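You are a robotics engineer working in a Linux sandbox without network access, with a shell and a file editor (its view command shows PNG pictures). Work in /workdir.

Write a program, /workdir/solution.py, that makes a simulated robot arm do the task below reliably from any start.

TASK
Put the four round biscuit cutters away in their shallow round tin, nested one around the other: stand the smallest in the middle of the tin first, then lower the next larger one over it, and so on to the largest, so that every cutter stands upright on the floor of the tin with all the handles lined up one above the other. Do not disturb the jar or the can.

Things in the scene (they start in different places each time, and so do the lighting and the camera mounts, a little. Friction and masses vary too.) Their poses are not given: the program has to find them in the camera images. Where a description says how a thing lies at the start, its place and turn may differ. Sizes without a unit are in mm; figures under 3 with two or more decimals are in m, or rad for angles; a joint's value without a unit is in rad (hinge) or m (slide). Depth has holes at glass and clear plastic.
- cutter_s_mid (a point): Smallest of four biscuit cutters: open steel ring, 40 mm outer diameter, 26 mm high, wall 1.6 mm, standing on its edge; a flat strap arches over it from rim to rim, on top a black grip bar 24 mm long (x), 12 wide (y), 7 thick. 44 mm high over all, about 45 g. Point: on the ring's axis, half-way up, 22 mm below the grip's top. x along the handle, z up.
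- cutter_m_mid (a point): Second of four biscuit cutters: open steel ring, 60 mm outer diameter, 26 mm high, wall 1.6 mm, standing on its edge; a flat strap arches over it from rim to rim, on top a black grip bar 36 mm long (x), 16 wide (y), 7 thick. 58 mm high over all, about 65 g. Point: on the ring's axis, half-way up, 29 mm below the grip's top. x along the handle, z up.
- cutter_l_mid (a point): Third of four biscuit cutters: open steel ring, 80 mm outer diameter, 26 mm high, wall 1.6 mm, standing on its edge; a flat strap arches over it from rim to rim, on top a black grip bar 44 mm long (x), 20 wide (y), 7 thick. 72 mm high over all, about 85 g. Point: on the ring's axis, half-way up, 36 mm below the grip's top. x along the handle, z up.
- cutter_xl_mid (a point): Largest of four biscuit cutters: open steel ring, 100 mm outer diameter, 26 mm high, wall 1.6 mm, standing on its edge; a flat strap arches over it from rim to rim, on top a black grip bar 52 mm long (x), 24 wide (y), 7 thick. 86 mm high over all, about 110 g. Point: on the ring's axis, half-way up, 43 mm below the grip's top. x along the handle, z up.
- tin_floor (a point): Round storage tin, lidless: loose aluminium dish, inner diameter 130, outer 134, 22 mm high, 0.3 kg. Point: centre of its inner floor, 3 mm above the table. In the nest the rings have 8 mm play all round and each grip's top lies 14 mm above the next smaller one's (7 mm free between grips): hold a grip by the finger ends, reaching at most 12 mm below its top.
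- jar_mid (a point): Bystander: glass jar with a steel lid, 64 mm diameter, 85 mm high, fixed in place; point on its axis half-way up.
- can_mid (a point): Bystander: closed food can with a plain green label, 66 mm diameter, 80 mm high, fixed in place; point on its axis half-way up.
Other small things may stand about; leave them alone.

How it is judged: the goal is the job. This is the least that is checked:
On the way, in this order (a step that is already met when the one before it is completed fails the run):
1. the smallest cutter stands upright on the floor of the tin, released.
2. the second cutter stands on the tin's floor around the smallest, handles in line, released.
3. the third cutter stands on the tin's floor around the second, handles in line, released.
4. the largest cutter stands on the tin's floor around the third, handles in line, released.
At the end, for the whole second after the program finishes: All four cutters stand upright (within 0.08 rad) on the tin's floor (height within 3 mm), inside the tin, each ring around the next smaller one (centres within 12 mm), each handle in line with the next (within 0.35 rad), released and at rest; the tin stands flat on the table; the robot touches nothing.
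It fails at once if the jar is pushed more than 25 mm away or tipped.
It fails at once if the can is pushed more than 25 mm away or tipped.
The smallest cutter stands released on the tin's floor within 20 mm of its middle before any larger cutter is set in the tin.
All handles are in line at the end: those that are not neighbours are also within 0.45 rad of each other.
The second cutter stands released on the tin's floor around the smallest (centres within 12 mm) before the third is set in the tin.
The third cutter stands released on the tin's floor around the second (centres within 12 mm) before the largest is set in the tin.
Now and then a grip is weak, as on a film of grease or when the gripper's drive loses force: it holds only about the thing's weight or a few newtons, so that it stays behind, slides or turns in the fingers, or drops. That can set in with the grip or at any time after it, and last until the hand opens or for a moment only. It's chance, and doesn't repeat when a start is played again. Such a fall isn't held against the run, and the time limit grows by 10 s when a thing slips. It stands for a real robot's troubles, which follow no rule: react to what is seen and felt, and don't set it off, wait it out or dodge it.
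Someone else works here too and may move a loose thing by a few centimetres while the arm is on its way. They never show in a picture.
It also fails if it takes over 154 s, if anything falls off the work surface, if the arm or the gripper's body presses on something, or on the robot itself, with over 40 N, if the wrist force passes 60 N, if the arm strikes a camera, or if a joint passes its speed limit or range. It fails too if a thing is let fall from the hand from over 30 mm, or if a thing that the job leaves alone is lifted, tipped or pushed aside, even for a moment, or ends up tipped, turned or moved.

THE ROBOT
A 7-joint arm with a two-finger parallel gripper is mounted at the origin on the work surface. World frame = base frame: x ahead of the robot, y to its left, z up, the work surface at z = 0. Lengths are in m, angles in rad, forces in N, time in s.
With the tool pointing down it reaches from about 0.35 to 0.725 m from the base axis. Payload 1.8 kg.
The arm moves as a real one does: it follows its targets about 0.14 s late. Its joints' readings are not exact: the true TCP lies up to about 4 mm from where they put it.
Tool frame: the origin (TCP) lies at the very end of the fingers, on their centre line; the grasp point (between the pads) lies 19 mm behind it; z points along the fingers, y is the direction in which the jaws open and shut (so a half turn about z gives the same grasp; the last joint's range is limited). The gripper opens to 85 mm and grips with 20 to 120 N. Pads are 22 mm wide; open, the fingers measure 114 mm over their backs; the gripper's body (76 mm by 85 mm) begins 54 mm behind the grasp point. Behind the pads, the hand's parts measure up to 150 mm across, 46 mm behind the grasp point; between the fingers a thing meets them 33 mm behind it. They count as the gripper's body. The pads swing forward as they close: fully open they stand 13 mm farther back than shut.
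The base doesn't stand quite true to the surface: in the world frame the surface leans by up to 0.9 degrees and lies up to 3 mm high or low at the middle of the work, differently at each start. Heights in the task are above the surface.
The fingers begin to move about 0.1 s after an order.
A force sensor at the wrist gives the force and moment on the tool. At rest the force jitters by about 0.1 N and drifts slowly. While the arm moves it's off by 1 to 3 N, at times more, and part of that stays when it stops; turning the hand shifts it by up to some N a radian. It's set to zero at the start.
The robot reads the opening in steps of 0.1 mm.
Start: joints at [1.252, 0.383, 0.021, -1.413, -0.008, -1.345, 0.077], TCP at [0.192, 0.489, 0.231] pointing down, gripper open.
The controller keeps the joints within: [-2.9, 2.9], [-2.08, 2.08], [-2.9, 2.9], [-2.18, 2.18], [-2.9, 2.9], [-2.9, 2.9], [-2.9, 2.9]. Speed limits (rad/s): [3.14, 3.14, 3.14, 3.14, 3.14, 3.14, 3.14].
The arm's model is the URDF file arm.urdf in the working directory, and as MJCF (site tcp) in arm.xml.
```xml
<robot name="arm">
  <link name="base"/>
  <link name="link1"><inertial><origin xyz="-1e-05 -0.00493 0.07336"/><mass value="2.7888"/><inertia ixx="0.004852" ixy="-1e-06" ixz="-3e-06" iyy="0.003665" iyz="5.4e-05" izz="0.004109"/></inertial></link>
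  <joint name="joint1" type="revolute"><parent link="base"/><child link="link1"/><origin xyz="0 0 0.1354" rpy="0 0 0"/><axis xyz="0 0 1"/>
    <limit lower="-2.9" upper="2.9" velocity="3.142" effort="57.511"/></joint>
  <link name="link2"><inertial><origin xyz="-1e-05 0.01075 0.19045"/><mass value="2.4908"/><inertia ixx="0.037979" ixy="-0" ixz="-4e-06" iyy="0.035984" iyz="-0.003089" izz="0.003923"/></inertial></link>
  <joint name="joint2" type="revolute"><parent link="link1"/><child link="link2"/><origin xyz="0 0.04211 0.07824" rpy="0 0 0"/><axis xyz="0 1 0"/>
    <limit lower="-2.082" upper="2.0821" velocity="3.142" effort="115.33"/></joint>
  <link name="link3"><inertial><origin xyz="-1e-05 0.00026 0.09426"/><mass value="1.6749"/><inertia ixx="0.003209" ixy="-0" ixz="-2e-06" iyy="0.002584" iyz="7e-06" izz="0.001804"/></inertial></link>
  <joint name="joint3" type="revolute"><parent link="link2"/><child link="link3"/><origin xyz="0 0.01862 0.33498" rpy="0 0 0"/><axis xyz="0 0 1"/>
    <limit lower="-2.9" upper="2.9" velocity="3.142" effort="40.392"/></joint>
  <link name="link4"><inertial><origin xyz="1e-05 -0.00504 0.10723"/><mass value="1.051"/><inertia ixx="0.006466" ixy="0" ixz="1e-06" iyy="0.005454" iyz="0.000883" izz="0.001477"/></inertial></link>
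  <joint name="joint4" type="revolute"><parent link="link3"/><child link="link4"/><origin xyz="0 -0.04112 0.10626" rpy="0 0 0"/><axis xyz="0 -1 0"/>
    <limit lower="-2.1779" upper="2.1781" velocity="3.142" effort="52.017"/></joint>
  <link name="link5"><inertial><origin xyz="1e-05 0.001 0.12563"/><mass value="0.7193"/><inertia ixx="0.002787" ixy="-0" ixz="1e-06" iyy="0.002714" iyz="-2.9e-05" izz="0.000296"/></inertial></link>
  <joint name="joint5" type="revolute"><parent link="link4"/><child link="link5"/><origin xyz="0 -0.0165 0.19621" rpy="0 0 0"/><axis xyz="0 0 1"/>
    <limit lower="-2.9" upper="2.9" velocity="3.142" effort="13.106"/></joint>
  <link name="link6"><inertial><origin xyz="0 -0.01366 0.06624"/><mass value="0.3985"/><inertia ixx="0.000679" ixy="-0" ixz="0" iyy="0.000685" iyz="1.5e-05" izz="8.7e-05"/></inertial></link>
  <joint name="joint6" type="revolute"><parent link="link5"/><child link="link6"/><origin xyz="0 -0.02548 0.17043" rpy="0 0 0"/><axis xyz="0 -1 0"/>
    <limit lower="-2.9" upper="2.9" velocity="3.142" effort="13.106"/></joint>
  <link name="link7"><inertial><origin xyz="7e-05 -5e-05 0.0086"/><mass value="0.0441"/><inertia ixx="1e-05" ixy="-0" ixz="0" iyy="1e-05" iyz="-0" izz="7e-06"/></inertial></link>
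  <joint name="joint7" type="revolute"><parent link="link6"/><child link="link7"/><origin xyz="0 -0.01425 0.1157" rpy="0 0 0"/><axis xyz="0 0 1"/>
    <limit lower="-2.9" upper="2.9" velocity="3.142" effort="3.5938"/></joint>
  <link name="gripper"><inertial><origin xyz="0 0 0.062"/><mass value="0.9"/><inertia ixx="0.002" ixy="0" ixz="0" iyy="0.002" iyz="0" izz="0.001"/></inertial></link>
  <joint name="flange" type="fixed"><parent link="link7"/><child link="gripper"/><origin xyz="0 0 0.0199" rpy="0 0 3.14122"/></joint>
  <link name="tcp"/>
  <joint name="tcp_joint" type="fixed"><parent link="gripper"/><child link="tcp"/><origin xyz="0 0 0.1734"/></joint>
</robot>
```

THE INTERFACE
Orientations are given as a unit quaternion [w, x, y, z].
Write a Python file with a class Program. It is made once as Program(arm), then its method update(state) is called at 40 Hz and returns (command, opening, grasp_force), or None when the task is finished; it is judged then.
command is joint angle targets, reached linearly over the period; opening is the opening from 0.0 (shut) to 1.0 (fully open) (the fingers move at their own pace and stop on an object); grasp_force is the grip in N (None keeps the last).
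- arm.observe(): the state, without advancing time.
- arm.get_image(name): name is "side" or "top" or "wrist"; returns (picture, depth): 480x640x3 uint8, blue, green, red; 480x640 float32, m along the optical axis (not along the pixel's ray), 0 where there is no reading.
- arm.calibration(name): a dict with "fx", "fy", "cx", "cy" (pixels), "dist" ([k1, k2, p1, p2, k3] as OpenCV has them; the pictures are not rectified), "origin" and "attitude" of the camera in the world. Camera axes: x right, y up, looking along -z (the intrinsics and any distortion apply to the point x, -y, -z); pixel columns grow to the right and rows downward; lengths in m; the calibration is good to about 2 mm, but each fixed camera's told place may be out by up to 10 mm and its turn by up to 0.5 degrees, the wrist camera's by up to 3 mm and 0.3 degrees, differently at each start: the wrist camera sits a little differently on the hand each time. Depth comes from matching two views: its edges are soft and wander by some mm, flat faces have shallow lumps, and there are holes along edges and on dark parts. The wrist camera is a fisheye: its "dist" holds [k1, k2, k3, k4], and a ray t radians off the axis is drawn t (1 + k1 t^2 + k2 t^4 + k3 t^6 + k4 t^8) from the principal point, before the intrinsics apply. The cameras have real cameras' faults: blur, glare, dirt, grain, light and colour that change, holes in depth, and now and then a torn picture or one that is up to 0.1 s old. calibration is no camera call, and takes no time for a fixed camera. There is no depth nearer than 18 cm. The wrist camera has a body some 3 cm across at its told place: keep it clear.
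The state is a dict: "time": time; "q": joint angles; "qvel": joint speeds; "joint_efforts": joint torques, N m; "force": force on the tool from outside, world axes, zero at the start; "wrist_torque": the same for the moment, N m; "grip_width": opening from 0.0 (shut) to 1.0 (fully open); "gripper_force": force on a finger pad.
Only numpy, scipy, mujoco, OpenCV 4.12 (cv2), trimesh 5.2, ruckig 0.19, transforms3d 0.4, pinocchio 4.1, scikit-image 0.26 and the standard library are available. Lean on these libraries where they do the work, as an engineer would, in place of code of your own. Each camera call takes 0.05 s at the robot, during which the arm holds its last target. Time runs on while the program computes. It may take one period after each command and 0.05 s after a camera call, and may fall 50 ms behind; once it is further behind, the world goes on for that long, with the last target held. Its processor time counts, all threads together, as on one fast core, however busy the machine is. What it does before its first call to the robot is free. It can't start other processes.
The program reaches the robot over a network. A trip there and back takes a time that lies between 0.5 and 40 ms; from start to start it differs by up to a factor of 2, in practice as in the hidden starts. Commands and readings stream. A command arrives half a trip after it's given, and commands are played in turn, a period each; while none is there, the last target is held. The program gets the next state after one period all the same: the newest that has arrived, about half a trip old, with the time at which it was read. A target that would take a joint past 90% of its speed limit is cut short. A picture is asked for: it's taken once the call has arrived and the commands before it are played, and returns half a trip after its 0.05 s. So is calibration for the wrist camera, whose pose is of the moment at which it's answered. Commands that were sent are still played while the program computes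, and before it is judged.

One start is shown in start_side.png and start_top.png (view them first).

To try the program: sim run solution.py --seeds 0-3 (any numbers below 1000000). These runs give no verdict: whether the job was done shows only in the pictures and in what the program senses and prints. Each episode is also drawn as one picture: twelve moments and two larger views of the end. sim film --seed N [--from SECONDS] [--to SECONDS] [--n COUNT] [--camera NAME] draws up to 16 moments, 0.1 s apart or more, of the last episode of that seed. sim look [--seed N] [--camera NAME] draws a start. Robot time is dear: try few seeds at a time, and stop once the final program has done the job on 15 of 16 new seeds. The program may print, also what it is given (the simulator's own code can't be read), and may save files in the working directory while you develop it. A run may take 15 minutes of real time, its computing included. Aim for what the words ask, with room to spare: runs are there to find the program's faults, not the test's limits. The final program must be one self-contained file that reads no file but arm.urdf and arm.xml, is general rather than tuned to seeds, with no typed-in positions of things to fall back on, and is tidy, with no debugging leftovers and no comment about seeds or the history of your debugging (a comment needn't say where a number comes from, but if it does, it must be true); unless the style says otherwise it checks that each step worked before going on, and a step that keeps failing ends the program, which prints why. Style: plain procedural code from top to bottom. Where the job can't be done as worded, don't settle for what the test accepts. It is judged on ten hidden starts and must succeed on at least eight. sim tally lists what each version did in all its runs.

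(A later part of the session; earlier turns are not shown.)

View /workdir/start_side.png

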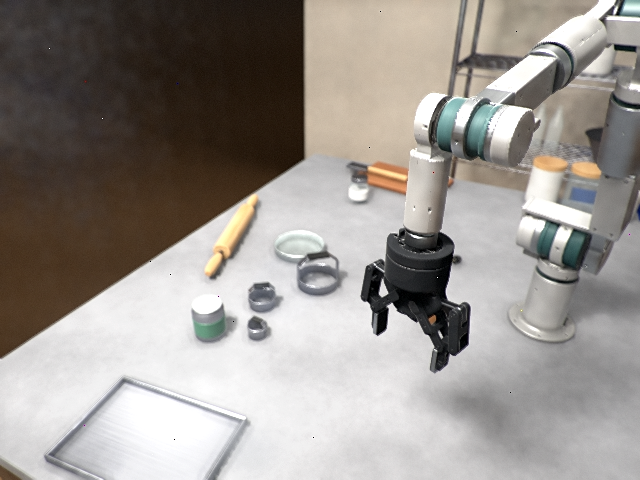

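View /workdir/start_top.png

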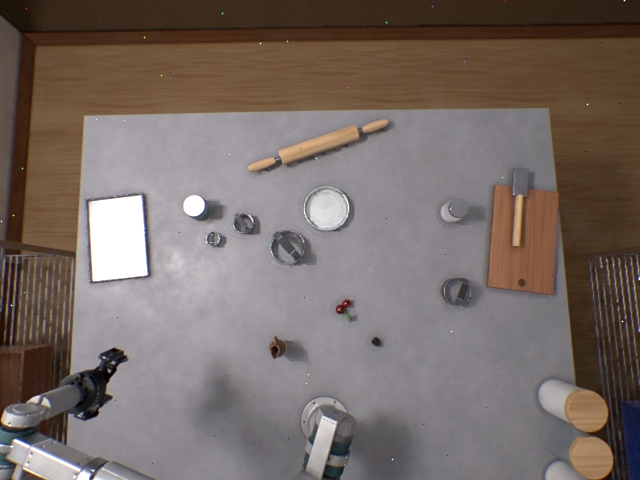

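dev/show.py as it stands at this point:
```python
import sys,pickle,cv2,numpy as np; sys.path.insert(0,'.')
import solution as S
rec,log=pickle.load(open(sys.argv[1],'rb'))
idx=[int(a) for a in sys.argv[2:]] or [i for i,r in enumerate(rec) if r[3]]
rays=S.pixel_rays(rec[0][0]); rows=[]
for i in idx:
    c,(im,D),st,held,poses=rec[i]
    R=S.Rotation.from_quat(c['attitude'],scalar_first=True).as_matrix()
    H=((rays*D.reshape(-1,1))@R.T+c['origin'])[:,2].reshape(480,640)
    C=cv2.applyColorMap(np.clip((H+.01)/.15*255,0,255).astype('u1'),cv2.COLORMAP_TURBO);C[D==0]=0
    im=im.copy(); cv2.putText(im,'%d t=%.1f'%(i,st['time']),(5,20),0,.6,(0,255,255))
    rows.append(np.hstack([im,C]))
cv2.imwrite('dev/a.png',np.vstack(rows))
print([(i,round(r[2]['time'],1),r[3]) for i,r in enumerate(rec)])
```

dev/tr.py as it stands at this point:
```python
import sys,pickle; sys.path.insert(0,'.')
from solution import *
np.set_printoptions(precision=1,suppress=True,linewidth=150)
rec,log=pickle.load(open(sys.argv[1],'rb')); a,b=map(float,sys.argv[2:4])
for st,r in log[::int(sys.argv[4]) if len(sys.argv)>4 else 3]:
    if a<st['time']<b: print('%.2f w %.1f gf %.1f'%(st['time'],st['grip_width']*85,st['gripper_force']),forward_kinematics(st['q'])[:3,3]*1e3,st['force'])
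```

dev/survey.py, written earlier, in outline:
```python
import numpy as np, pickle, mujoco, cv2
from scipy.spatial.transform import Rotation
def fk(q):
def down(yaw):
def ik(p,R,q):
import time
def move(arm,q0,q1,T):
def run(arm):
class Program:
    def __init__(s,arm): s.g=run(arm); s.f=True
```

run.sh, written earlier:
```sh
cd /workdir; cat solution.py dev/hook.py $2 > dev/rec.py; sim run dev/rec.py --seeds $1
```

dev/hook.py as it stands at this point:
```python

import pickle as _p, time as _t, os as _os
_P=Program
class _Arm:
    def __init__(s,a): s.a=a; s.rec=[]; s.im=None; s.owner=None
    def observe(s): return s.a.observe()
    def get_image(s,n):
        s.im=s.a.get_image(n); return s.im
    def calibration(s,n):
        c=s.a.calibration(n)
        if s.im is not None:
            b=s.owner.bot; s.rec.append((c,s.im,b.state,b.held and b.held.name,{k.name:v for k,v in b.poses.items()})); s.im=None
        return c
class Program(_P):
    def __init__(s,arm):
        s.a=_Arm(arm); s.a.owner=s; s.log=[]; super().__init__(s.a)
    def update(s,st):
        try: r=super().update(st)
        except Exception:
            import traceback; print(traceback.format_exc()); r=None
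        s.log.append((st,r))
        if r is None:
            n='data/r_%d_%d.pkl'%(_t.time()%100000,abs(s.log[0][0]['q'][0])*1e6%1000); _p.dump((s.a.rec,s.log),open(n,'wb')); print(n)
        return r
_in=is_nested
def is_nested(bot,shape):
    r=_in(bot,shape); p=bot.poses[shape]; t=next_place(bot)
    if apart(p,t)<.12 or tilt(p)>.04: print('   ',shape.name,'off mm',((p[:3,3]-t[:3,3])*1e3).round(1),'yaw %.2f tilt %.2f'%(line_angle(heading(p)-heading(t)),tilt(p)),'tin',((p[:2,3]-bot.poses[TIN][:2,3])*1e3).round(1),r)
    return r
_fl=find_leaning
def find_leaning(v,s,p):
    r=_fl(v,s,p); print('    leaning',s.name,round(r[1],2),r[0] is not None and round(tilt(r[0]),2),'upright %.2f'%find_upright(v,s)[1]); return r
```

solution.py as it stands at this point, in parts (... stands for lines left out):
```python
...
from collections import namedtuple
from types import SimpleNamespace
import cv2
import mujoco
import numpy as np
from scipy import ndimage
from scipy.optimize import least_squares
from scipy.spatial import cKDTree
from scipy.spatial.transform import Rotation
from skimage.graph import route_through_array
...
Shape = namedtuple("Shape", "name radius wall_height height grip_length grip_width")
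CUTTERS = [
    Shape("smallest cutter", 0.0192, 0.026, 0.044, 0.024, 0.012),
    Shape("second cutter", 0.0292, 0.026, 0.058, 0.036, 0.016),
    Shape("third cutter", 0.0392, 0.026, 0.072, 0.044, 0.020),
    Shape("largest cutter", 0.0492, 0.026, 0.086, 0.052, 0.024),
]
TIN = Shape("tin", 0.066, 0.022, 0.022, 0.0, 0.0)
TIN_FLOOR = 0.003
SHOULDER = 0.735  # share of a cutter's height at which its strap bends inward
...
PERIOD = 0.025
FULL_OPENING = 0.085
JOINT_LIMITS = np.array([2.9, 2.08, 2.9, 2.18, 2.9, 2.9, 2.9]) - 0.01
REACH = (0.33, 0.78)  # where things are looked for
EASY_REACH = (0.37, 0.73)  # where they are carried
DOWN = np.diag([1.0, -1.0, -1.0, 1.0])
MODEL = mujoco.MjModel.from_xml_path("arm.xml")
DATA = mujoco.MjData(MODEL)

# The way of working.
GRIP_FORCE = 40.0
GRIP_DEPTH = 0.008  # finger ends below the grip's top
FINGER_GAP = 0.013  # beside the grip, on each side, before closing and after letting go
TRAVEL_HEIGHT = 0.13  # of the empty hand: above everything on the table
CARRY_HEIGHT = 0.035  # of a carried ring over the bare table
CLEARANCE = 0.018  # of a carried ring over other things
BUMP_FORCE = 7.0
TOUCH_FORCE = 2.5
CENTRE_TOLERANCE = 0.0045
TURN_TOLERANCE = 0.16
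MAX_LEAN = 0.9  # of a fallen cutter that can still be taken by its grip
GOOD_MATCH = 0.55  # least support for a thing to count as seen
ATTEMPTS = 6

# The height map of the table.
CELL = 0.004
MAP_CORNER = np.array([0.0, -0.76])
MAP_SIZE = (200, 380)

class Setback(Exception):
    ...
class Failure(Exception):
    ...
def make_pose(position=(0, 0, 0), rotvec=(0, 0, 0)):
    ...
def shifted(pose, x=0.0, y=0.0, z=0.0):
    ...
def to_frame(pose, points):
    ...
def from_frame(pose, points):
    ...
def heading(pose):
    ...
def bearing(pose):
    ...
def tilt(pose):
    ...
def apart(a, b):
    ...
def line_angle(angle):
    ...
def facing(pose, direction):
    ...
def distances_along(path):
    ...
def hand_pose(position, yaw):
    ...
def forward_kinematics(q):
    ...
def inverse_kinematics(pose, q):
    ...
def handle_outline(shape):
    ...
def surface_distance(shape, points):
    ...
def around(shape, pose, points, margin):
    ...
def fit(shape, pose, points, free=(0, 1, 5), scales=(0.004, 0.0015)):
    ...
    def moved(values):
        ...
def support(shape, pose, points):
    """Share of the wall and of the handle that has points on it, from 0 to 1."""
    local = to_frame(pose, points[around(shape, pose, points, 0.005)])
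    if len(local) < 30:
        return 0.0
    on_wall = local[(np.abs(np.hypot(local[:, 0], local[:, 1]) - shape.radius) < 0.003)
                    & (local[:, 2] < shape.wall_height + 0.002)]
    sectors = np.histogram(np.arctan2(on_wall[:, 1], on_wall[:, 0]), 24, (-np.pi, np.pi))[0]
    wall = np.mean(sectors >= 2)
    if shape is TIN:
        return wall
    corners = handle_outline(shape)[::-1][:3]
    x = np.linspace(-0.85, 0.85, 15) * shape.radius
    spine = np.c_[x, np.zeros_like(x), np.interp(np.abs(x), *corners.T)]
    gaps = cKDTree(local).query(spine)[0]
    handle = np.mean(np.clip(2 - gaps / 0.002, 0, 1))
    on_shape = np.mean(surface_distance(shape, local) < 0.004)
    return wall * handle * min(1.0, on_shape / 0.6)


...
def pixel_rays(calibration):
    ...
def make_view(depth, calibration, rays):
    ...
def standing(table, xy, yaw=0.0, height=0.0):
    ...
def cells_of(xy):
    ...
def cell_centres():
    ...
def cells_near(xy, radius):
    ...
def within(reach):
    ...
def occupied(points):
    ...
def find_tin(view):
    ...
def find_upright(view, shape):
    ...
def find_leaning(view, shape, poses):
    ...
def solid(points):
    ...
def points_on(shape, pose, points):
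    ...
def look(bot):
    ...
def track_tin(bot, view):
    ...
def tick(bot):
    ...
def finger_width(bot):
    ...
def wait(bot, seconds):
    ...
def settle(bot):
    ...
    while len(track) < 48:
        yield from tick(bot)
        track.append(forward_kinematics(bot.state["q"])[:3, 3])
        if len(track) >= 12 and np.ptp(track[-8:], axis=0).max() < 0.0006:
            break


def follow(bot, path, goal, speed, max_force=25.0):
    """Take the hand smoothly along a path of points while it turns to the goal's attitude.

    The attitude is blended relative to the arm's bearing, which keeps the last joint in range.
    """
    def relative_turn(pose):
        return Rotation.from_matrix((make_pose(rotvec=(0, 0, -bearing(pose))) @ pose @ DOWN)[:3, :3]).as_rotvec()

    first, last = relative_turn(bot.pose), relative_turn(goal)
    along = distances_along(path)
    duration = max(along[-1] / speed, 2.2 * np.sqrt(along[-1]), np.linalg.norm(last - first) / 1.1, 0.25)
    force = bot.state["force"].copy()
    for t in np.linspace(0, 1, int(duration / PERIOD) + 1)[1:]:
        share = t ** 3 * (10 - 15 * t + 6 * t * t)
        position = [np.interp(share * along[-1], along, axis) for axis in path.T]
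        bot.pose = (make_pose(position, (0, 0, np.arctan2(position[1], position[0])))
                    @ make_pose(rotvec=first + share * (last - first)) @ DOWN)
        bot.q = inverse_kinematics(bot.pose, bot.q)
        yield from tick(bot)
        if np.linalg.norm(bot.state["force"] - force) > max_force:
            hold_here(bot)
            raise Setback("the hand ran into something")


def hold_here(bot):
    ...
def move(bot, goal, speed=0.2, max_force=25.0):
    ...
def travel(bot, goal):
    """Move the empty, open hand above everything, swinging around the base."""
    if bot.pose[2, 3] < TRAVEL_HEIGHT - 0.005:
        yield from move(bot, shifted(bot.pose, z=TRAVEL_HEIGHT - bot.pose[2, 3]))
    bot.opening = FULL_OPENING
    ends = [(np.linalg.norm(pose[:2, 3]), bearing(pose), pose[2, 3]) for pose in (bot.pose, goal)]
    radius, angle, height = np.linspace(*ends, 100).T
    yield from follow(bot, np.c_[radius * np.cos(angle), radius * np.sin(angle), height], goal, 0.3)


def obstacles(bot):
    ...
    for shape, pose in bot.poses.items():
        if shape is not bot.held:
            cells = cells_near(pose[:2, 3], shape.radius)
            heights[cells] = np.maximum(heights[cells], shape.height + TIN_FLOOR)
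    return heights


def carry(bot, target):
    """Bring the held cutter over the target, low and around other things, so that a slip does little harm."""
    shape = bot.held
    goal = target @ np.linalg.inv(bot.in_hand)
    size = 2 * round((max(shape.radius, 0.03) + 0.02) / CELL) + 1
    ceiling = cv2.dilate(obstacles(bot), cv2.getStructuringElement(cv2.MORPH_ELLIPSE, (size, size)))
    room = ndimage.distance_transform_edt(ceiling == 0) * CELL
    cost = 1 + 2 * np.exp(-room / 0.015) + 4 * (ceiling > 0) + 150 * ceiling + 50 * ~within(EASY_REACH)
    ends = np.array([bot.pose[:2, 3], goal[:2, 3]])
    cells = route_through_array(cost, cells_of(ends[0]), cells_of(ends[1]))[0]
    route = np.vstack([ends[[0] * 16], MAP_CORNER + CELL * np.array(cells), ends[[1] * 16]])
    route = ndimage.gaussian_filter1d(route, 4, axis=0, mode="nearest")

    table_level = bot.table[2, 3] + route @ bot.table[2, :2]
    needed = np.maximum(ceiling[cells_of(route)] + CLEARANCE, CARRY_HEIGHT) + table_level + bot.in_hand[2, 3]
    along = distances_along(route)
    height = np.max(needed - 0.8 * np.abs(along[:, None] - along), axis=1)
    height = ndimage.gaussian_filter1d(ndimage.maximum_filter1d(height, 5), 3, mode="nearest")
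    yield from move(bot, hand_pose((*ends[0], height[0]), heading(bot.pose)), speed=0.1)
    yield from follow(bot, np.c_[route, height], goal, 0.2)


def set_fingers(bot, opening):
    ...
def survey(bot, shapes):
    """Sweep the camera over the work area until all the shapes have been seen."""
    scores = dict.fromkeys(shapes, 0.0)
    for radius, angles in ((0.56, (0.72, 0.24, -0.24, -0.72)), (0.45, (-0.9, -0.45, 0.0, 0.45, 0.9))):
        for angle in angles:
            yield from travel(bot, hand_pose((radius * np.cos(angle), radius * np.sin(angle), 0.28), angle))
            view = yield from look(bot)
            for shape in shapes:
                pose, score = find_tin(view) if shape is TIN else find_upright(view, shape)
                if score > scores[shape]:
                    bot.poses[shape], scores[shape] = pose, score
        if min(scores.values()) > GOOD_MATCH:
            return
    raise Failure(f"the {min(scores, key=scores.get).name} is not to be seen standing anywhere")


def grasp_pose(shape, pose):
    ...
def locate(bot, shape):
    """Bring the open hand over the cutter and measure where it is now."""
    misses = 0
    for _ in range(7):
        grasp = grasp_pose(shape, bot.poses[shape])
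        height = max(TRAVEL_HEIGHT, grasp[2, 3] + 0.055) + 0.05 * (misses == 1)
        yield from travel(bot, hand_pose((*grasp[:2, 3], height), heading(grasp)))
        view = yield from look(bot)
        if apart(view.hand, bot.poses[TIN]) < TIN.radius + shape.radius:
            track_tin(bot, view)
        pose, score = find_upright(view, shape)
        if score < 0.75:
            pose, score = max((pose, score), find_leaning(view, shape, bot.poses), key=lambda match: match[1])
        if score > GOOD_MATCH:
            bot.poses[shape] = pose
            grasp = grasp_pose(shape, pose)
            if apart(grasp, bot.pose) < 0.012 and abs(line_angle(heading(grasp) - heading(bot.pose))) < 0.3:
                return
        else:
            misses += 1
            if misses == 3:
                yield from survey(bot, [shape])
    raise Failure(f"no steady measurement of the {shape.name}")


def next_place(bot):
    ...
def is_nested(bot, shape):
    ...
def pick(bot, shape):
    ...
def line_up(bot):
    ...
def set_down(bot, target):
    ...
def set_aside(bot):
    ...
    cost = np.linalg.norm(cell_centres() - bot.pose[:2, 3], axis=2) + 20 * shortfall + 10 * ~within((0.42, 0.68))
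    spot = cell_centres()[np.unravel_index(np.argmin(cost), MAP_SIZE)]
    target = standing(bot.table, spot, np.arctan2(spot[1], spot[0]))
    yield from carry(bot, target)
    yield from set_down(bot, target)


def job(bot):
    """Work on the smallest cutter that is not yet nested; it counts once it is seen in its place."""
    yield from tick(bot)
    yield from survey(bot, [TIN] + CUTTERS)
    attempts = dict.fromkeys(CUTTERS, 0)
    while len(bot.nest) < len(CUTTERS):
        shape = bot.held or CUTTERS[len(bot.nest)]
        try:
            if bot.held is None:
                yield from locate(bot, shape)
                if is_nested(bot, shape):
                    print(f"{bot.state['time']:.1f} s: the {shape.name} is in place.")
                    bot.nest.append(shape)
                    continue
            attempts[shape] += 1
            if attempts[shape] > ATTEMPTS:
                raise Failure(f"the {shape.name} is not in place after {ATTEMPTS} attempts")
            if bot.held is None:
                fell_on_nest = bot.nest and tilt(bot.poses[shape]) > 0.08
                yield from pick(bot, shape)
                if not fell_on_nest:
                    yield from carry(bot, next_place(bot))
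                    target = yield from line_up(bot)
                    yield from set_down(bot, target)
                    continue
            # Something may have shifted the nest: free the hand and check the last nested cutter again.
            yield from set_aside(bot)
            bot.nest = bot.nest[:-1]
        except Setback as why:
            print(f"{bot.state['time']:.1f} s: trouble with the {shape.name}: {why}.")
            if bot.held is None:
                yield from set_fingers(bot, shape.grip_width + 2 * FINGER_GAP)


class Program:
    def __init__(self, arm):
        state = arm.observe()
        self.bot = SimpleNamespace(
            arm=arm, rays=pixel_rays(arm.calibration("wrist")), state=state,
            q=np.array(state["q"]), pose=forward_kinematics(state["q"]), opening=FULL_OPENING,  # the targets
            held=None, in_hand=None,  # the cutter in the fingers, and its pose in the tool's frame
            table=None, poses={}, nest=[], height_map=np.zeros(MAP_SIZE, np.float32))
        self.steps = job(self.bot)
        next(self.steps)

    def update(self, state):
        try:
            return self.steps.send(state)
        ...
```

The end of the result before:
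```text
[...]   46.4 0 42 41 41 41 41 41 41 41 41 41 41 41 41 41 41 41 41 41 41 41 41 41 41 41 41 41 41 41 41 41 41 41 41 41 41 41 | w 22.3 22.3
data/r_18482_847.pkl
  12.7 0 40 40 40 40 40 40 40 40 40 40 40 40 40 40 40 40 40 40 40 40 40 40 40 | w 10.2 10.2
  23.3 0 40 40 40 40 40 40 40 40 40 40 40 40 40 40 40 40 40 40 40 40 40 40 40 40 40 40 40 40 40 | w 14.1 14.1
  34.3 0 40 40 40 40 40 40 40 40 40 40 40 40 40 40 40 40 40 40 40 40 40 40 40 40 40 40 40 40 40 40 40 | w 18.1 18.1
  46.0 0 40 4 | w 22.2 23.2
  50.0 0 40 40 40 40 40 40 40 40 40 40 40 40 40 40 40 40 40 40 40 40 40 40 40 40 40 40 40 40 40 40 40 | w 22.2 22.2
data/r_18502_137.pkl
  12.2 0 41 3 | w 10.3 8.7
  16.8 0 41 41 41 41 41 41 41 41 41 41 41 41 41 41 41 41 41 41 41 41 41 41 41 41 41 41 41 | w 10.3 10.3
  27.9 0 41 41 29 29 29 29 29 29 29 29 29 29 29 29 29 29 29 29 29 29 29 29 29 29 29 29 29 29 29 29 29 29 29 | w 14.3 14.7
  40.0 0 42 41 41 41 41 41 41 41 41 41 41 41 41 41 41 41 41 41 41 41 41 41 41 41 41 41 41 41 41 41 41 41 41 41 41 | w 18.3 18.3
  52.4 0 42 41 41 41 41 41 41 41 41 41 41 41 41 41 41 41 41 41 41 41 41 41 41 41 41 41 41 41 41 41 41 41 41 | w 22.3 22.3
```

```bash
cd /workdir; python - <<'E'
s=open('solution.py').read()
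s=s.replace("heading(bot.pose)), speed=0.1)\n    yield from follow","heading(bot.pose)), speed=0.04)\n    yield from follow")
s=s.replace("z=TRAVEL_HEIGHT - bot.pose[2, 3]))","z=TRAVEL_HEIGHT - bot.pose[2, 3]), speed=0.08)")
open('solution.py','w').write(s)
E
cat > dev/drop.py <<'E'
_P2=Program
class Program(_P2):
    def __init__(s,arm):
        super().__init__(arm); r=np.random.default_rng(int(abs(s.bot.q[0])*1e7))
        s.plan={c:r.uniform(.015,.066+c.radius) for c in CUTTERS if r.random()<.6}; s.n=0
    def update(s,st):
        r=super().update(st); b=s.bot
        if r and b.held in s.plan and apart(forward_kinematics(st['q']),b.poses[TIN])<s.plan[b.held]+.01:
            print('   DROP',b.held.name,'%.3f at %.1f'%(s.plan.pop(b.held),st['time'])); s.n=4; s.w=(b.held.grip_width+.002)/.085
        if s.n>0 and r: s.n-=1; return r[0],s.w,r[2]
        return r
E
bash dev/run.sh 20-23 dev/drop.py
```

```text
seed 20: ran (75.53 s, 1.84 s of it while the program computed)
  peaks (forces smoothed over 0.04 s; joint_speed as a share of its limit): {'wrist_N': 3.87, 'joint_speed': 0.65}; upsets: ['cutter_s was moved 26 mm at 9.9 s']
  printed:
       DROP smallest cutter 0.065 at 17.9
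    18.2 s: trouble with the smallest cutter: it slipped out of the fingers.
        smallest cutter off mm [-13.2   3.   -0.8] yaw -0.28 tilt 0.01 tin [-13.2   3. ] False
        smallest cutter off mm [ 0.7 -0.7 -0.7] yaw -0.00 tilt 0.01 tin [ 0.7 -0.7] True
    31.4 s: the smallest cutter is in place.
       DROP second cutter 0.019 at 37.1
    37.4 s: trouble with the second cutter: it slipped out of the fingers.
        second cutter off mm [-7.3 -0.2 -0.6] yaw -0.01 tilt 0.01 tin [-7.3 -0.2] False
        second cutter off mm [ 0.2 -0.2 -0.5] yaw 0.00 tilt 0.01 tin [ 0.2 -0.2] True
    48.6 s: the second cutter is in place.
        third cutter off mm [-0.2  0.5 -0.7] yaw 0.03 tilt 0.01 tin [-0.2  0.5] True
    61.3 s: the third cutter is in place.
        largest cutter off mm [-0.5  0.4 -0.7] yaw 0.01 tilt 0.01 tin [-0.5  0.4] True
    74.0 s: the largest cutter is in place.
    data/r_18738_739.pkl
seed 21: stopped at 116.06 s: the program stopped with an error, or used up its computing time (116.06 s, 2.83 s of it while the program computed)
  peaks (forces smoothed over 0.04 s; joint_speed as a share of its limit): {'wrist_N': 3.55, 'joint_speed': 0.67}
  printed:
    Traceback (most recent call last):
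      File "/workdir/dev/rec.py", line 735, in update
        r=super().update(st); b=s.bot
      File "/workdir/dev/rec.py", line 719, in update
        n='data/r_%d_%d.pkl'%(_t.time()%100000,abs(s.log[0][0]['q'][0])*1e6%1000); _p.dump((s.a.rec,s.log),open(n,'wb')); print(n)
                                                                                   ~~~~~~~^^^^^^^^^^^^^^^^^^^^^^^^^^^^^^
    OSError: [Errno 27] File too large
        smallest cutter off mm [ 1.2 -0.1 -0.3] yaw 0.01 tilt 0.01 tin [ 1.2 -0.1] True
    21.4 s: the smallest cutter is in place.
        second cutter off mm [-0.1 -0.7 -0.2] yaw 0.02 tilt 0.01 tin [ 0.2 -0.7] True
    34.6 s: the second cutter is in place.
        third cutter off mm [-0.1 -0.4 -0.3] yaw 0.05 tilt 0.01 tin [-0.1 -0.4] True
    48.4 s: the third cutter is in place.
       DROP largest cutter 0.105 at 54.0
    54.2 s: trouble with the largest cutter: it slipped out of the fingers.
        largest cutter off mm [-0.4  4.  -0.4] yaw 0.24 tilt 0.01 tin [-0.4  4. ] False
    63.3 s: trouble with the largest cutter: the tin or the nest is not as it was left.
        third cutter off mm [-5.1  8.7 -0.5] yaw 0.09 tilt 0.01 tin [-5.1  8.7] False
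    76.0 s: trouble with the third cutter: the tin or the nest is not as it was left.
        second cutter off mm [-4.5 10.  -0.2] yaw -0.10 tilt 0.01 tin [-4.3 10. ] False
        second cutter off mm [ 0.4 -0.5 -0.2] yaw 0.03 tilt 0.01 tin [ 0.6 -0.5] True
    92.4 s: the second cutter is in place.
        third cutter off mm [ 0.5 -0.3 -0.4] yaw 0.02 tilt 0.01 tin [ 0.5 -0.3] True
    103.7 s: the third cutter is in place.
        largest cutter off mm [ 0.9 -0.1 -0.4] yaw 0.00 tilt 0.01 tin [ 0.9 -0.1] True
    116.0 s: the largest cutter is in place.
seed 22: ran (65.44 s, 5.48 s of it while the program computed)
  peaks (forces smoothed over 0.04 s; joint_speed as a share of its limit): {'wrist_N': 9.17, 'joint_speed': 0.6}
  printed:
       DROP smallest cutter 0.066 at 16.0
    16.3 s: trouble with the smallest cutter: it slipped out of the fingers.
        smallest cutter off mm [-16.8  -8.2  -0.4] yaw 0.06 tilt 0.01 tin [-16.8  -8.2] False
        smallest cutter off mm [ 0.9 -0.2 -0.6] yaw -0.05 tilt 0.01 tin [ 0.9 -0.2] True
    27.8 s: the smallest cutter is in place.
       DROP second cutter 0.079 at 33.6
    33.9 s: trouble with the second cutter: it slipped out of the fingers.
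        leaning second cutter 0.79 0.49 upright 0.50
        second cutter off mm [-15.  -58.4  -0.3] yaw -0.44 tilt 0.01 tin [-15.  -58.4] False
    40.3 s: trouble with the second cutter: the fingers did not close on its grip.
        leaning second cutter 0.0 False upright 0.00
        leaning second cutter 0.0 False upright 0.00
        leaning second cutter 0.0 False upright 0.00
    Stopped: the second cutter is not to be seen standing anywhere.
    data/r_18722_187.pkl
seed 23: stopped at 120.17 s: the program stopped with an error, or used up its computing time (120.17 s, 2.67 s of it while the program computed)
  peaks (forces smoothed over 0.04 s; joint_speed as a share of its limit): {'wrist_N': 3.89, 'joint_speed': 0.59}; upsets: ['cutter_s was moved 27 mm at 3.3 s']
  printed:
    Traceback (most recent call last):
      File "/workdir/dev/rec.py", line 735, in update
        r=super().update(st); b=s.bot
      File "/workdir/dev/rec.py", line 719, in update
        n='data/r_%d_%d.pkl'%(_t.time()%100000,abs(s.log[0][0]['q'][0])*1e6%1000); _p.dump((s.a.rec,s.log),open(n,'wb')); print(n)
                                                                                   ~~~~~~~^^^^^^^^^^^^^^^^^^^^^^^^^^^^^^
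    OSError: [Errno 27] File too large
        smallest cutter off mm [ 0.8 -0.2 -0.2] yaw -0.04 tilt 0.01 tin [ 0.8 -0.2] True
    25.1 s: the smallest cutter is in place.
        second cutter off mm [ 0.  -0.1 -0.1] yaw -0.05 tilt 0.01 tin [ 0.  -0.1] True
    37.6 s: the second cutter is in place.
       DROP third cutter 0.064 at 45.2
    45.5 s: trouble with the third cutter: it slipped out of the fingers.
        third cutter off mm [  9.3 -16.9   0.1] yaw 0.46 tilt 0.01 tin [  9.3 -16.9] False
    54.7 s: trouble with the third cutter: the tin or the nest is not as it was left.
        second cutter off mm [  5.8 -11.9  -0. ] yaw 0.04 tilt 0.01 tin [  5.8 -11.9] False
    67.7 s: trouble with the second cutter: the tin or the nest is not as it was left.
        smallest cutter off mm [ 3.1 -5.  -0.2] yaw -0.04 tilt 0.01 tin [ 3.1 -5. ] False
        smallest cutter off mm [ 0.7  0.4 -0.3] yaw -0.01 tilt 0.01 tin [0.7 0.4] True
    83.7 s: the smallest cutter is in place.
        second cutter off mm [ 0.3 -0.1 -0.2] yaw -0.01 tilt 0.01 tin [ 0.3 -0.1] True
    95.0 s: the second cutter is in place.
    99.0 s: trouble with the third cutter: it slipped out of the fingers.
        third cutter off mm [ 0.7  0.  -0.2] yaw 0.02 tilt 0.01 tin [0.7 0. ] True
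    110.5 s: the third cutter is in place.
       DROP largest cutter 0.048 at 116.9
    117.2 s: trouble with the largest cutter: it slipped out of the fingers.
        largest cutter off mm [ 2.7 -2.  -0.1] yaw -0.16 tilt 0.01 tin [ 2.7 -2. ] True
    120.1 s: the largest cutter is in place.
seed 20 drawn, picture: /workdir/pics/film_20_20.png
seed 21 drawn, picture: /workdir/pics/film_20_21.png
seed 22 drawn, picture: /workdir/pics/film_20_22.png
seed 23 drawn, picture: /workdir/pics/film_20_23.png
4 run
```

```bash
cd /workdir; python dev/show.py data/r_18722_187.pkl 10 11 12 13; python dev/tr.py data/r_18722_187.pkl 38 41 4; sim film --seed 22 --from 33.3 --to 41.5 --n 16 --camera wrist
```

View /workdir/dev/a.png

```text
[(0, 2.1, None), (1, 4.5, None), (2, 6.9, None), (3, 9.4, None), (4, 11.1, None), (5, 18.4, None), (6, 23.0, 'smallest cutter'), (7, 27.8, None), (8, 29.7, None), (9, 35.9, None), (10, 37.9, None), (11, 42.3, None), (12, 44.0, None), (13, 45.9, None), (14, 48.7, None), (15, 50.9, None), (16, 53.1, None), (17, 55.4, None), (18, 57.3, None), (19, 59.1, None), (20, 60.7, None), (21, 62.3, None), (22, 63.7, None)]
38.17 w 85.0 gf 0.0 [565.4 -11.9 130. ] [0.1 0.4 0.5]
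38.27 w 77.3 gf 0.0 [566.  -11.8 129.8] [-0.3  0.3  0.9]
38.37 w 63.6 gf 0.0 [567.6 -12.  125.4] [0.2 0.6 1.3]
38.47 w 48.9 gf 0.0 [569.4 -12.  111.8] [-0.1  0.3 -0.3]
38.57 w 42.0 gf 0.0 [571.2 -12.6  95.4] [-0.6 -0.6  0.4]
38.67 w 42.0 gf 0.0 [572.3 -12.8  83.6] [-0.1 -0.3 -0.6]
38.77 w 42.0 gf 0.0 [573.  -13.4  79. ] [-0.5 -0.1 -0.1]
38.87 w 42.0 gf 0.0 [573.3 -13.4  76.9] [-0.2  0.3  0.4]
38.97 w 42.0 gf 0.0 [573.3 -13.3  74.5] [ 0.2 -0.1  1. ]
39.07 w 42.0 gf 0.0 [573.1 -13.3  70.9] [0.2 0.3 0. ]
39.17 w 42.0 gf 0.0 [573.  -13.3  66.5] [0.1 0.1 0.5]
39.27 w 42.0 gf 0.0 [572.9 -13.3  61.8] [ 0.3 -0.1  0. ]
39.37 w 42.0 gf 0.0 [572.8 -13.3  57.7] [ 0.1  0.8 -0.3]
39.47 w 42.0 gf 0.0 [572.8 -13.3  54.8] [-0.1  0.2 -0.1]
39.57 w 42.0 gf 0.0 [572.8 -13.3  53.4] [-0.6  0.5  0.7]
39.67 w 42.0 gf 0.0 [572.9 -13.4  53.1] [-0.4  0.6  0.4]
39.77 w 42.0 gf 0.0 [572.9 -13.6  53. ] [-0.4  0.5  0.5]
39.87 w 42.0 gf 0.0 [572.9 -13.7  53. ] [-0.6  0.3  0.3]
39.97 w 37.3 gf 0.0 [572.9 -13.8  53. ] [-0.4  0.2  0.3]
40.07 w 22.6 gf 1.2 [572.9 -14.8  53.2] [-1.9 -0.6  2.8]
40.17 w 8.2 gf 29.7 [574.2 -22.7  55.3] [-2.6 -2.3 12.6]
40.27 w 1.4 gf 40.5 [572.  -22.3  52.4] [ 0.  -0.8 -1.5]
40.37 w 1.4 gf 40.1 [573.2  -5.9  51.1] [-0.3  3.2 -1.6]
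40.47 w 6.1 gf 0.0 [572.8 -12.8  52. ] [ 0.5 -1.4  0.6]
40.57 w 20.9 gf 0.0 [574.1 -13.5  52.1] [0.5 0.5 1.6]
40.67 w 35.7 gf 0.0 [573.5 -10.9  51.9] [-0.2  0.4  0.8]
40.77 w 42.0 gf 0.0 [573.2  -9.3  51.6] [0.1 1.3 0.1]
40.87 w 42.0 gf 0.0 [573.1 -11.2  51.6] [-0.2  0.6  0.3]
40.97 w 42.0 gf 0.0 [573.  -13.4  51.6] [0.1 0.9 0.1]
picture: /workdir/pics/part_0_22.png
```

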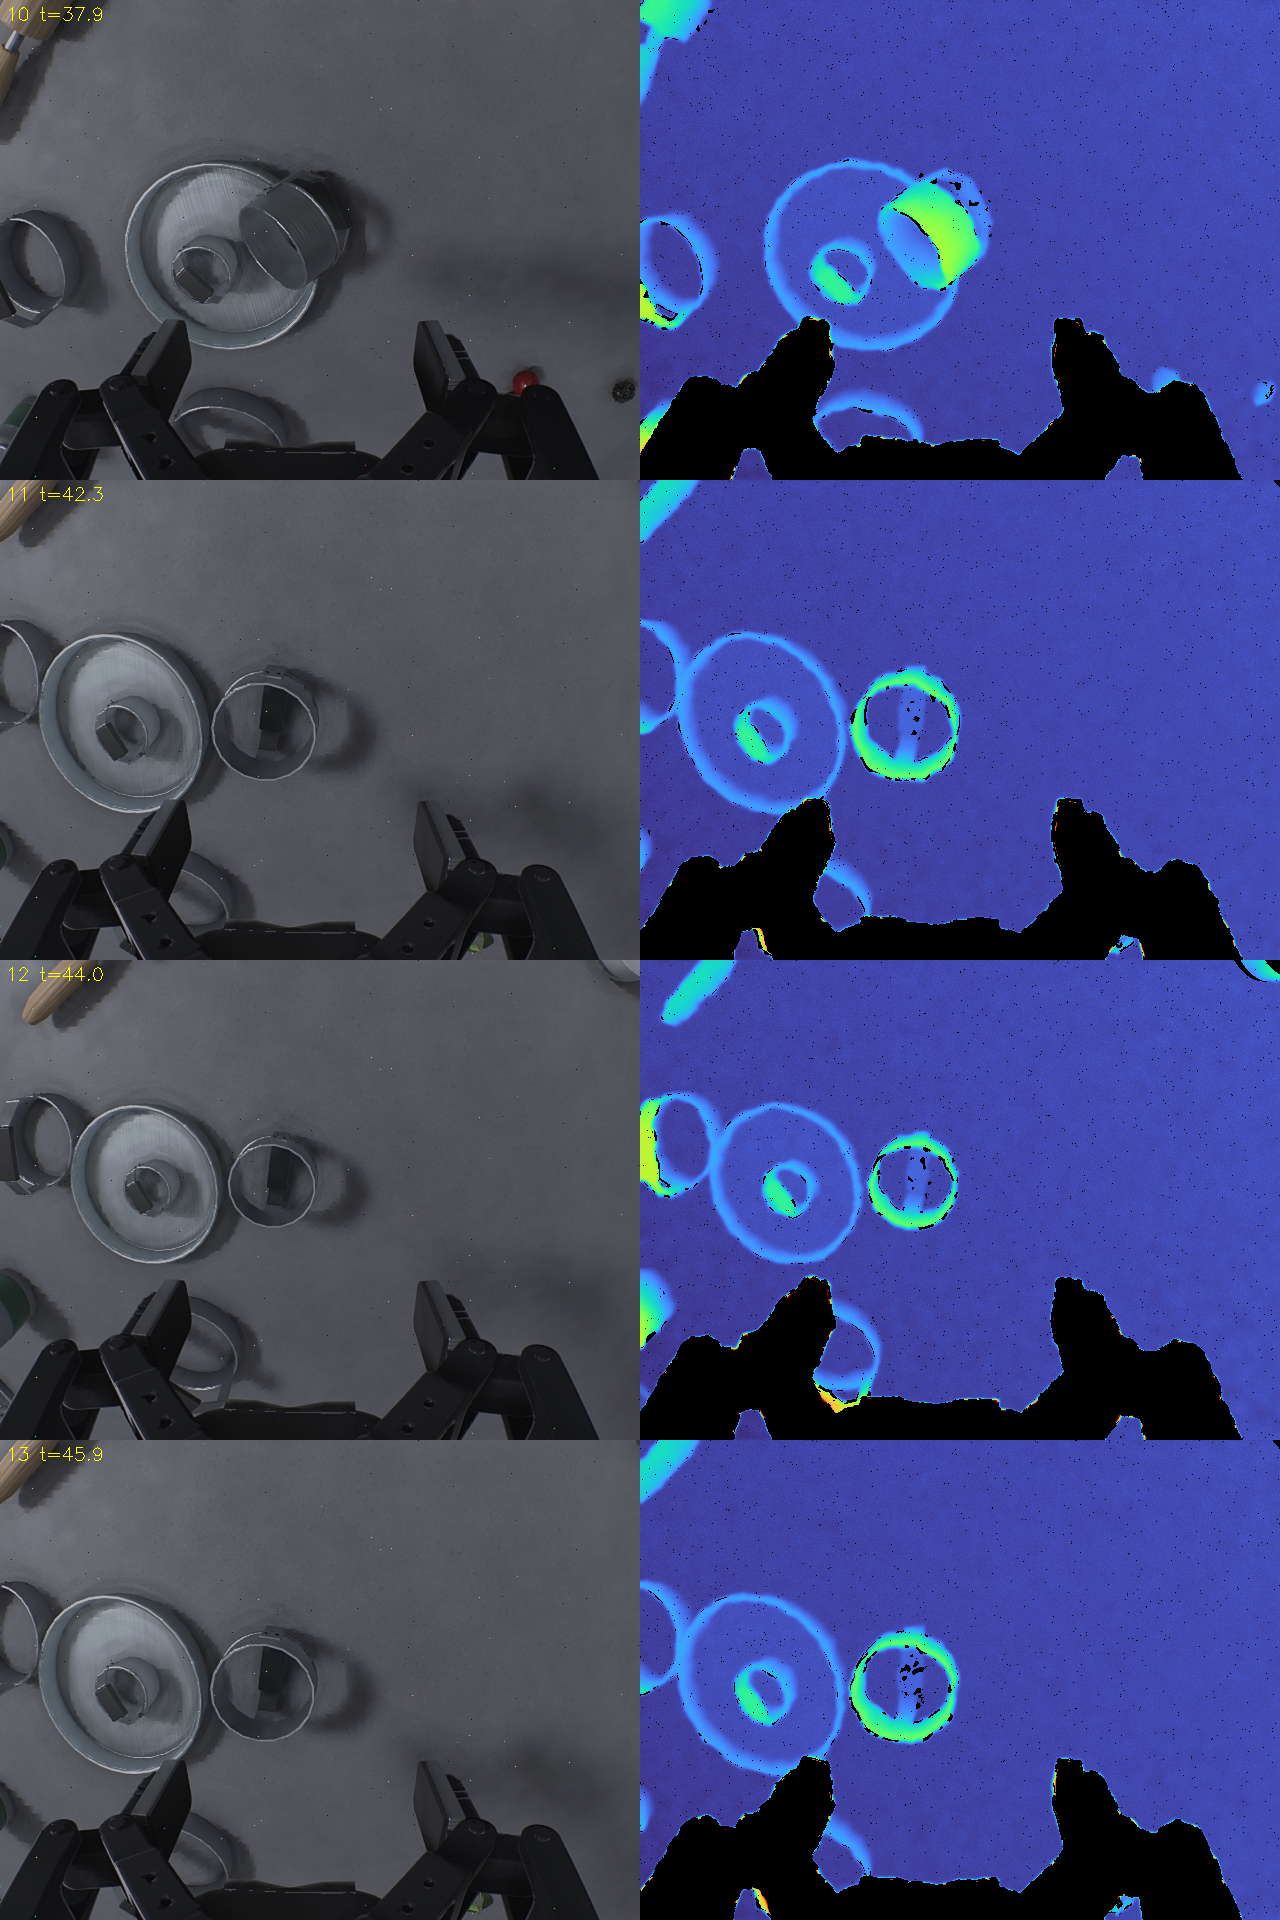

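```bash
cd /workdir; cat > dev/t4.py <<'E'
import sys,pickle,glob; sys.path.insert(0,'.')
from solution import *
rows=[]
for f in sorted(glob.glob('data/r_*')):
    try: rec,log=pickle.load(open(f,'rb'))
    except Exception: continue
    rays=pixel_rays(rec[0][0])
    for i,(c,(im,D),st,held,poses) in enumerate(rec):
        if held: continue
        v=make_view(D,c,rays)
        for k,s in enumerate(CUTTERS):
            p,sc=find_upright(v,s)
            if sc>.45:
                l=to_frame(p,v.points[around(s,p,v.points,.008)]); top=l[l[:,2]>s.height-.010]
                rows.append((np.mean(surface_distance(s,top)<.0025),sc,k,f,i,round(apart(p,forward_kinematics(st['q'])),3)))
rows.sort()
for r in rows[:25]: print(r)
print(len(rows),np.percentile([r[0] for r in rows],[5,25,50]))
print(sorted([(round(r[1],2),r[2]) for r in rows if r[5]<.015])[:15])
E
python dev/t4.py
```

```text
(np.float64(0.42645998558038933), np.float64(0.8964358193810249), 1, 'data/r_18722_187.pkl', 10, np.float64(0.008))
(np.float64(0.4544854881266491), np.float64(0.504885936920037), 1, 'data/r_18722_187.pkl', 9, np.float64(0.048))
(np.float64(0.5520833333333334), np.float64(0.7444330041761427), 0, 'data/r_18502_137.pkl', 1, np.float64(0.466))
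(np.float64(0.5614035087719298), np.float64(0.9237396563382453), 0, 'data/r_18462_693.pkl', 2, np.float64(0.349))
(np.float64(0.564935064935065), np.float64(0.6891567038939866), 1, 'data/r_17956_788.pkl', 1, np.float64(0.514))
(np.float64(0.5730994152046783), np.float64(0.6046039045822698), 2, 'data/r_18370_403.pkl', 0, np.float64(0.593))
(np.float64(0.5906040268456376), np.float64(0.6544518622590599), 2, 'data/r_18360_84.pkl', 0, np.float64(0.577))
(np.float64(0.592814371257485), np.float64(0.5112957707887402), 1, 'data/r_18360_84.pkl', 3, np.float64(0.369))
(np.float64(0.6099290780141844), np.float64(0.6996822743133744), 1, 'data/r_17954_778.pkl', 0, np.float64(0.562))
(np.float64(0.6344827586206897), np.float64(1.0), 0, 'data/r_17954_778.pkl', 0, np.float64(0.361))
(np.float64(0.660377358490566), np.float64(0.8944444444444445), 1, 'data/r_18370_403.pkl', 0, np.float64(0.444))
(np.float64(0.6845238095238095), np.float64(0.855255088568706), 0, 'data/r_18370_403.pkl', 1, np.float64(0.274))
(np.float64(0.6851851851851852), np.float64(0.7981001376955494), 0, 'data/r_18356_842.pkl', 3, np.float64(0.233))
(np.float64(0.6882591093117408), np.float64(0.9107084607134573), 0, 'data/r_18722_187.pkl', 16, np.float64(0.249))
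(np.float64(0.6911764705882353), np.float64(0.8333333333333334), 0, 'data/r_18480_229.pkl', 2, np.float64(0.286))
(np.float64(0.700507614213198), np.float64(0.8237529174945828), 0, 'data/r_18375_825.pkl', 0, np.float64(0.329))
(np.float64(0.7030567685589519), np.float64(0.9079102580077021), 0, 'data/r_17956_788.pkl', 1, np.float64(0.223))
(np.float64(0.7050691244239631), np.float64(0.875), 0, 'data/r_18356_842.pkl', 1, np.float64(0.281))
(np.float64(0.7067137809187279), np.float64(0.9166666666666666), 0, 'data/r_18502_137.pkl', 2, np.float64(0.23))
(np.float64(0.7156398104265402), np.float64(0.9166666666666666), 0, 'data/r_18375_825.pkl', 2, np.float64(0.194))
(np.float64(0.7176470588235294), np.float64(0.7070864064072511), 2, 'data/r_17954_778.pkl', 2, np.float64(0.477))
(np.float64(0.7210144927536232), np.float64(0.9166666666666666), 0, 'data/r_18722_187.pkl', 2, np.float64(0.198))
(np.float64(0.7294520547945206), np.float64(1.0), 0, 'data/r_17954_778.pkl', 1, np.float64(0.12))
(np.float64(0.7338129496402878), np.float64(0.8095811305897067), 1, 'data/r_18375_825.pkl', 2, np.float64(0.375))
(np.float64(0.7347560975609756), np.float64(0.8575702570204375), 1, 'data/r_17954_778.pkl', 1, np.float64(0.322))
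279 [0.69088473 0.81199814 0.87370838]
[(np.float64(0.89), 0), (np.float64(0.9), 1), (np.float64(0.91), 0), (np.float64(0.92), 0), (np.float64(0.92), 0), (np.float64(0.92), 0), (np.float64(0.92), 0), (np.float64(0.92), 0), (np.float64(0.92), 0), (np.float64(0.92), 0), (np.float64(0.92), 0), (np.float64(0.92), 1), (np.float64(0.92), 1), (np.float64(0.92), 1), (np.float64(0.92), 1)]
```

```bash
cd /workdir; python - <<'E'
s=open('solution.py').read()
def rep(a,b):
    global s
    assert s.count(a)==1,a
    s=s.replace(a,b)
rep('''    """Share of the wall and of the handle that has points on it, from 0 to 1."""
    local = to_frame(pose, points[around(shape, pose, points, 0.005)])''','''    """How well the points bear out the pose, from 0 to 1.

    There must be points all round the wall and all along the handle, and nothing else at the grip's level.
    """
    local = to_frame(pose, points[around(shape, pose, points, 0.008)])''')
rep('''    on_shape = np.mean(surface_distance(shape, local) < 0.004)
    return wall * handle * min(1.0, on_shape / 0.6)
''','''    top = local[local[:, 2] > shape.height - 0.01]
    top_on_handle = np.sum(surface_distance(shape, top) < 0.0025) / max(len(top), 1)
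    return wall * handle * np.interp(top_on_handle, (0.4, 0.7), (0, 1))
''')
rep('''def follow(bot, path, goal, speed, max_force=25.0):''','''def over_tin(bot, shape, margin):
    """Whether a cutter under the hand would overlap the tin, widened by the margin."""
    return apart(bot.pose, bot.poses[TIN]) < TIN.radius + shape.radius + margin


def follow(bot, path, goal, speed, max_force=25.0, need_grip=False):''')
rep('''which keeps the last joint in range.
''','''which keeps the last joint in range.
    With `need_grip`, a grip that is felt to be weak stops the move, unless it is already over the tin.
''')
rep('''            raise Setback("the hand ran into something")
''','''            raise Setback("the hand ran into something")
        if need_grip and bot.state["gripper_force"] < WEAK_GRIP and not over_tin(bot, bot.held, 0.005):
            raise Setback("the grip went weak")
''')
rep("GRIP_FORCE = 40.0\n","GRIP_FORCE = 40.0\nWEAK_GRIP = 10.0\n")
rep("def carry(bot, target):","def carry(bot, target, need_grip=False):")
rep("yield from follow(bot, np.c_[route, height], goal, 0.2)","yield from follow(bot, np.c_[route, height], goal, 0.18, need_grip=need_grip)")
rep("if apart(view.hand, bot.poses[TIN]) < TIN.radius + shape.radius:","if over_tin(bot, shape, 0.0):")
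rep("ATTEMPTS = 6","ATTEMPTS = 8")
rep('''is not to be seen standing anywhere")''','''is not to be seen standing anywhere; it may have fallen over")''')
a=s.index('def job(bot):'); b=s.index('class Program')
s=s[:a]+'''def job(bot):
    """Work on the smallest cutter that is not yet nested; it counts once it is seen in its place."""
    yield from tick(bot)
    yield from survey(bot, [TIN] + CUTTERS)
    attempts = dict.fromkeys(CUTTERS, 0)
    troubled = False
    while len(bot.nest) < len(CUTTERS):
        shape = bot.held or CUTTERS[len(bot.nest)]
        try:
            if bot.held is None:
                yield from locate(bot, shape)
            # Trouble over the nest may have shifted it: clear the view, then check the last nested cutter again.
            nest_in_doubt = troubled and bot.nest and over_tin(bot, shape, -0.005)
            if bot.held is None and not nest_in_doubt and is_nested(bot, shape):
                print(f"{bot.state['time']:.1f} s: the {shape.name} is in place.")
                bot.nest.append(shape)
                troubled = False
                continue

            attempts[shape] += 1
            if attempts[shape] > ATTEMPTS:
                raise Failure(f"the {shape.name} is not in place after {ATTEMPTS} attempts")
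            if nest_in_doubt:
                if bot.held is None:
                    yield from pick(bot, shape)
                yield from set_aside(bot)
                bot.nest.pop()
            elif bot.held:
                yield from set_aside(bot)
            else:
                yield from pick(bot, shape)
                yield from carry(bot, next_place(bot), need_grip=True)
                target = yield from line_up(bot)
                yield from set_down(bot, target)
            troubled = False
        except Setback as why:
            print(f"{bot.state['time']:.1f} s: trouble with the {shape.name}: {why}.")
            troubled = True
            if bot.held is None:
                yield from set_fingers(bot, shape.grip_width + 2 * FINGER_GAP)


'''+s[b:]
open('solution.py','w').write(s)
h=open('dev/hook.py').read()
h=h.replace("s.rec.append((c,s.im,","s.rec.append((c,(s.im[0][::2,::2].copy(),(s.im[1]*1e4).clip(0,65535).astype('u2')),")
open('dev/hook.py','w').write(h)
h=open('dev/show.py').read()
h=h.replace("=rec[i]\n","=rec[i]\n    if D.dtype=='u2': D=D/1e4; im=cv2.resize(im,(640,480))\n")
open('dev/show.py','w').write(h)
h=open('dev/drop.py').read()
h=h.replace("r.uniform(.015,.066+c.radius) for c in CUTTERS if r.random()<.6","r.uniform(.07,.2) for c in r.permutation(4)[:2] for c in [CUTTERS[c]]")
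open('dev/drop.py','w').write(h)
E
bash dev/run.sh 24-29 dev/drop.py
```

```text
seed 24: ran (52.68 s, 4.27 s of it while the program computed)
  peaks (forces smoothed over 0.04 s; joint_speed as a share of its limit): {'wrist_N': 4.12, 'joint_speed': 0.61}; upsets: ['cutter_s was moved 35 mm at 9.6 s']
  printed:
        smallest cutter off mm [ 0.8 -0.1 -0.5] yaw 0.01 tilt 0.02 tin [ 0.8 -0.1] True
    23.9 s: the smallest cutter is in place.
       DROP second cutter 0.136 at 29.0
    29.3 s: trouble with the second cutter: it slipped out of the fingers.
        leaning second cutter 0.27 0.34 upright 0.10
        leaning second cutter 0.36 0.55 upright 0.18
        leaning second cutter 0.25 0.22 upright 0.11
    Stopped: the second cutter is not to be seen standing anywhere; it may have fallen over.
    data/r_19089_850.pkl
seed 25: ran (51.33 s, 3.7 s of it while the program computed)
  peaks (forces smoothed over 0.04 s; joint_speed as a share of its limit): {'wrist_N': 4.46, 'joint_speed': 0.53}
  printed:
        smallest cutter off mm [ 0.8 -0.1 -0.1] yaw -0.03 tilt 0.01 tin [ 0.8 -0.1] True
    20.4 s: the smallest cutter is in place.
       DROP second cutter 0.144 at 25.6
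    25.9 s: trouble with the second cutter: it slipped out of the fingers.
        leaning second cutter 0.27 0.34 upright 0.25
        leaning second cutter 0.21 0.16 upright 0.08
        leaning second cutter 0.2 0.16 upright 0.10
    Stopped: the second cutter is not to be seen standing anywhere; it may have fallen over.
    data/r_19087_93.pkl
seed 26: ran (99.75 s, 1.74 s of it while the program computed)
  peaks (forces smoothed over 0.04 s; joint_speed as a share of its limit): {'wrist_N': 3.56, 'joint_speed': 0.51}
  printed:
        smallest cutter off mm [ 0.3 -0.6 -0.6] yaw 0.04 tilt 0.00 tin [ 0.3 -0.6] True
    21.2 s: the smallest cutter is in place.
    25.9 s: trouble with the second cutter: it slipped out of the fingers.
       DROP second cutter 0.192 at 32.4
    32.5 s: trouble with the second cutter: the grip went weak.
    32.7 s: trouble with the second cutter: it slipped out of the fingers.
        second cutter off mm [-0.6 -0.  -0.4] yaw -0.01 tilt 0.00 tin [-0.6 -0. ] True
    44.7 s: the second cutter is in place.
        third cutter off mm [ 0.3  0.6 -0.6] yaw -0.01 tilt 0.00 tin [0.3 0.6] True
    56.6 s: the third cutter is in place.
       DROP largest cutter 0.088 at 62.0
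    62.2 s: trouble with the largest cutter: it slipped out of the fingers.
        third cutter off mm [-1.1 -6.7 -0.6] yaw -0.01 tilt 0.00 tin [-1.1 -6.7] False
        third cutter off mm [-0.5  0.2 -0.6] yaw -0.07 tilt 0.00 tin [-0.5  0.2] True
    86.3 s: the third cutter is in place.
        largest cutter off mm [-0.2  0.5 -0.6] yaw -0.01 tilt 0.00 tin [-0.2  0.5] True
    98.2 s: the largest cutter is in place.
    data/r_19178_925.pkl
seed 27: ran (45.48 s, 4.22 s of it while the program computed)
  peaks (forces smoothed over 0.04 s; joint_speed as a share of its limit): {'wrist_N': 2.53, 'joint_speed': 0.32}; upsets: ['cutter_s was moved 32 mm at 2.7 s']
  printed:
       DROP smallest cutter 0.087 at 19.4
    19.7 s: trouble with the smallest cutter: it slipped out of the fingers.
        leaning smallest cutter 0.0 False upright 0.20
        leaning smallest cutter 0.0 False upright 0.30
        leaning smallest cutter 0.0 False upright 0.26
    Stopped: the smallest cutter is not to be seen standing anywhere; it may have fallen over.
    data/r_19079_894.pkl
seed 28: ran (40.66 s, 3.68 s of it while the program computed)
  peaks (forces smoothed over 0.04 s; joint_speed as a share of its limit): {'wrist_N': 2.64, 'joint_speed': 0.3}
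  printed:
       DROP smallest cutter 0.129 at 15.0
    15.3 s: trouble with the smallest cutter: it slipped out of the fingers.
        leaning smallest cutter 0.0 False upright 0.00
        leaning smallest cutter 0.1 0.84 upright 0.00
        leaning smallest cutter 0.0 False upright 0.00
    Stopped: the smallest cutter is not to be seen standing anywhere; it may have fallen over.
    data/r_19165_801.pkl
seed 29: ran (65.13 s, 2.81 s of it while the program computed)
  peaks (forces smoothed over 0.04 s; joint_speed as a share of its limit): {'wrist_N': 4.34, 'joint_speed': 0.42}
  printed:
        smallest cutter off mm [ 0.6 -0.5 -0.7] yaw 0.02 tilt 0.02 tin [ 0.6 -0.5] True
    20.7 s: the smallest cutter is in place.
        second cutter off mm [-0.3 -0.3 -0.5] yaw -0.01 tilt 0.02 tin [-0.3 -0.3] True
    32.5 s: the second cutter is in place.
       DROP third cutter 0.103 at 40.3
    40.5 s: trouble with the third cutter: it slipped out of the fingers.
        leaning third cutter 0.11 0.55 upright 0.00
        leaning third cutter 0.14 0.63 upright 0.00
        leaning third cutter 0.1 0.47 upright 0.00
    Stopped: the third cutter is not to be seen standing anywhere; it may have fallen over.
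    data/r_19224_415.pkl
seed 24 drawn, picture: /workdir/pics/film_26_24.png
seed 25 drawn, picture: /workdir/pics/film_26_25.png
seed 26 drawn, picture: /workdir/pics/film_26_26.png
seed 27 drawn, picture: /workdir/pics/film_26_27.png
seed 28 drawn, picture: /workdir/pics/film_26_28.png
seed 29 drawn, picture: /workdir/pics/film_26_29.png
6 run
```

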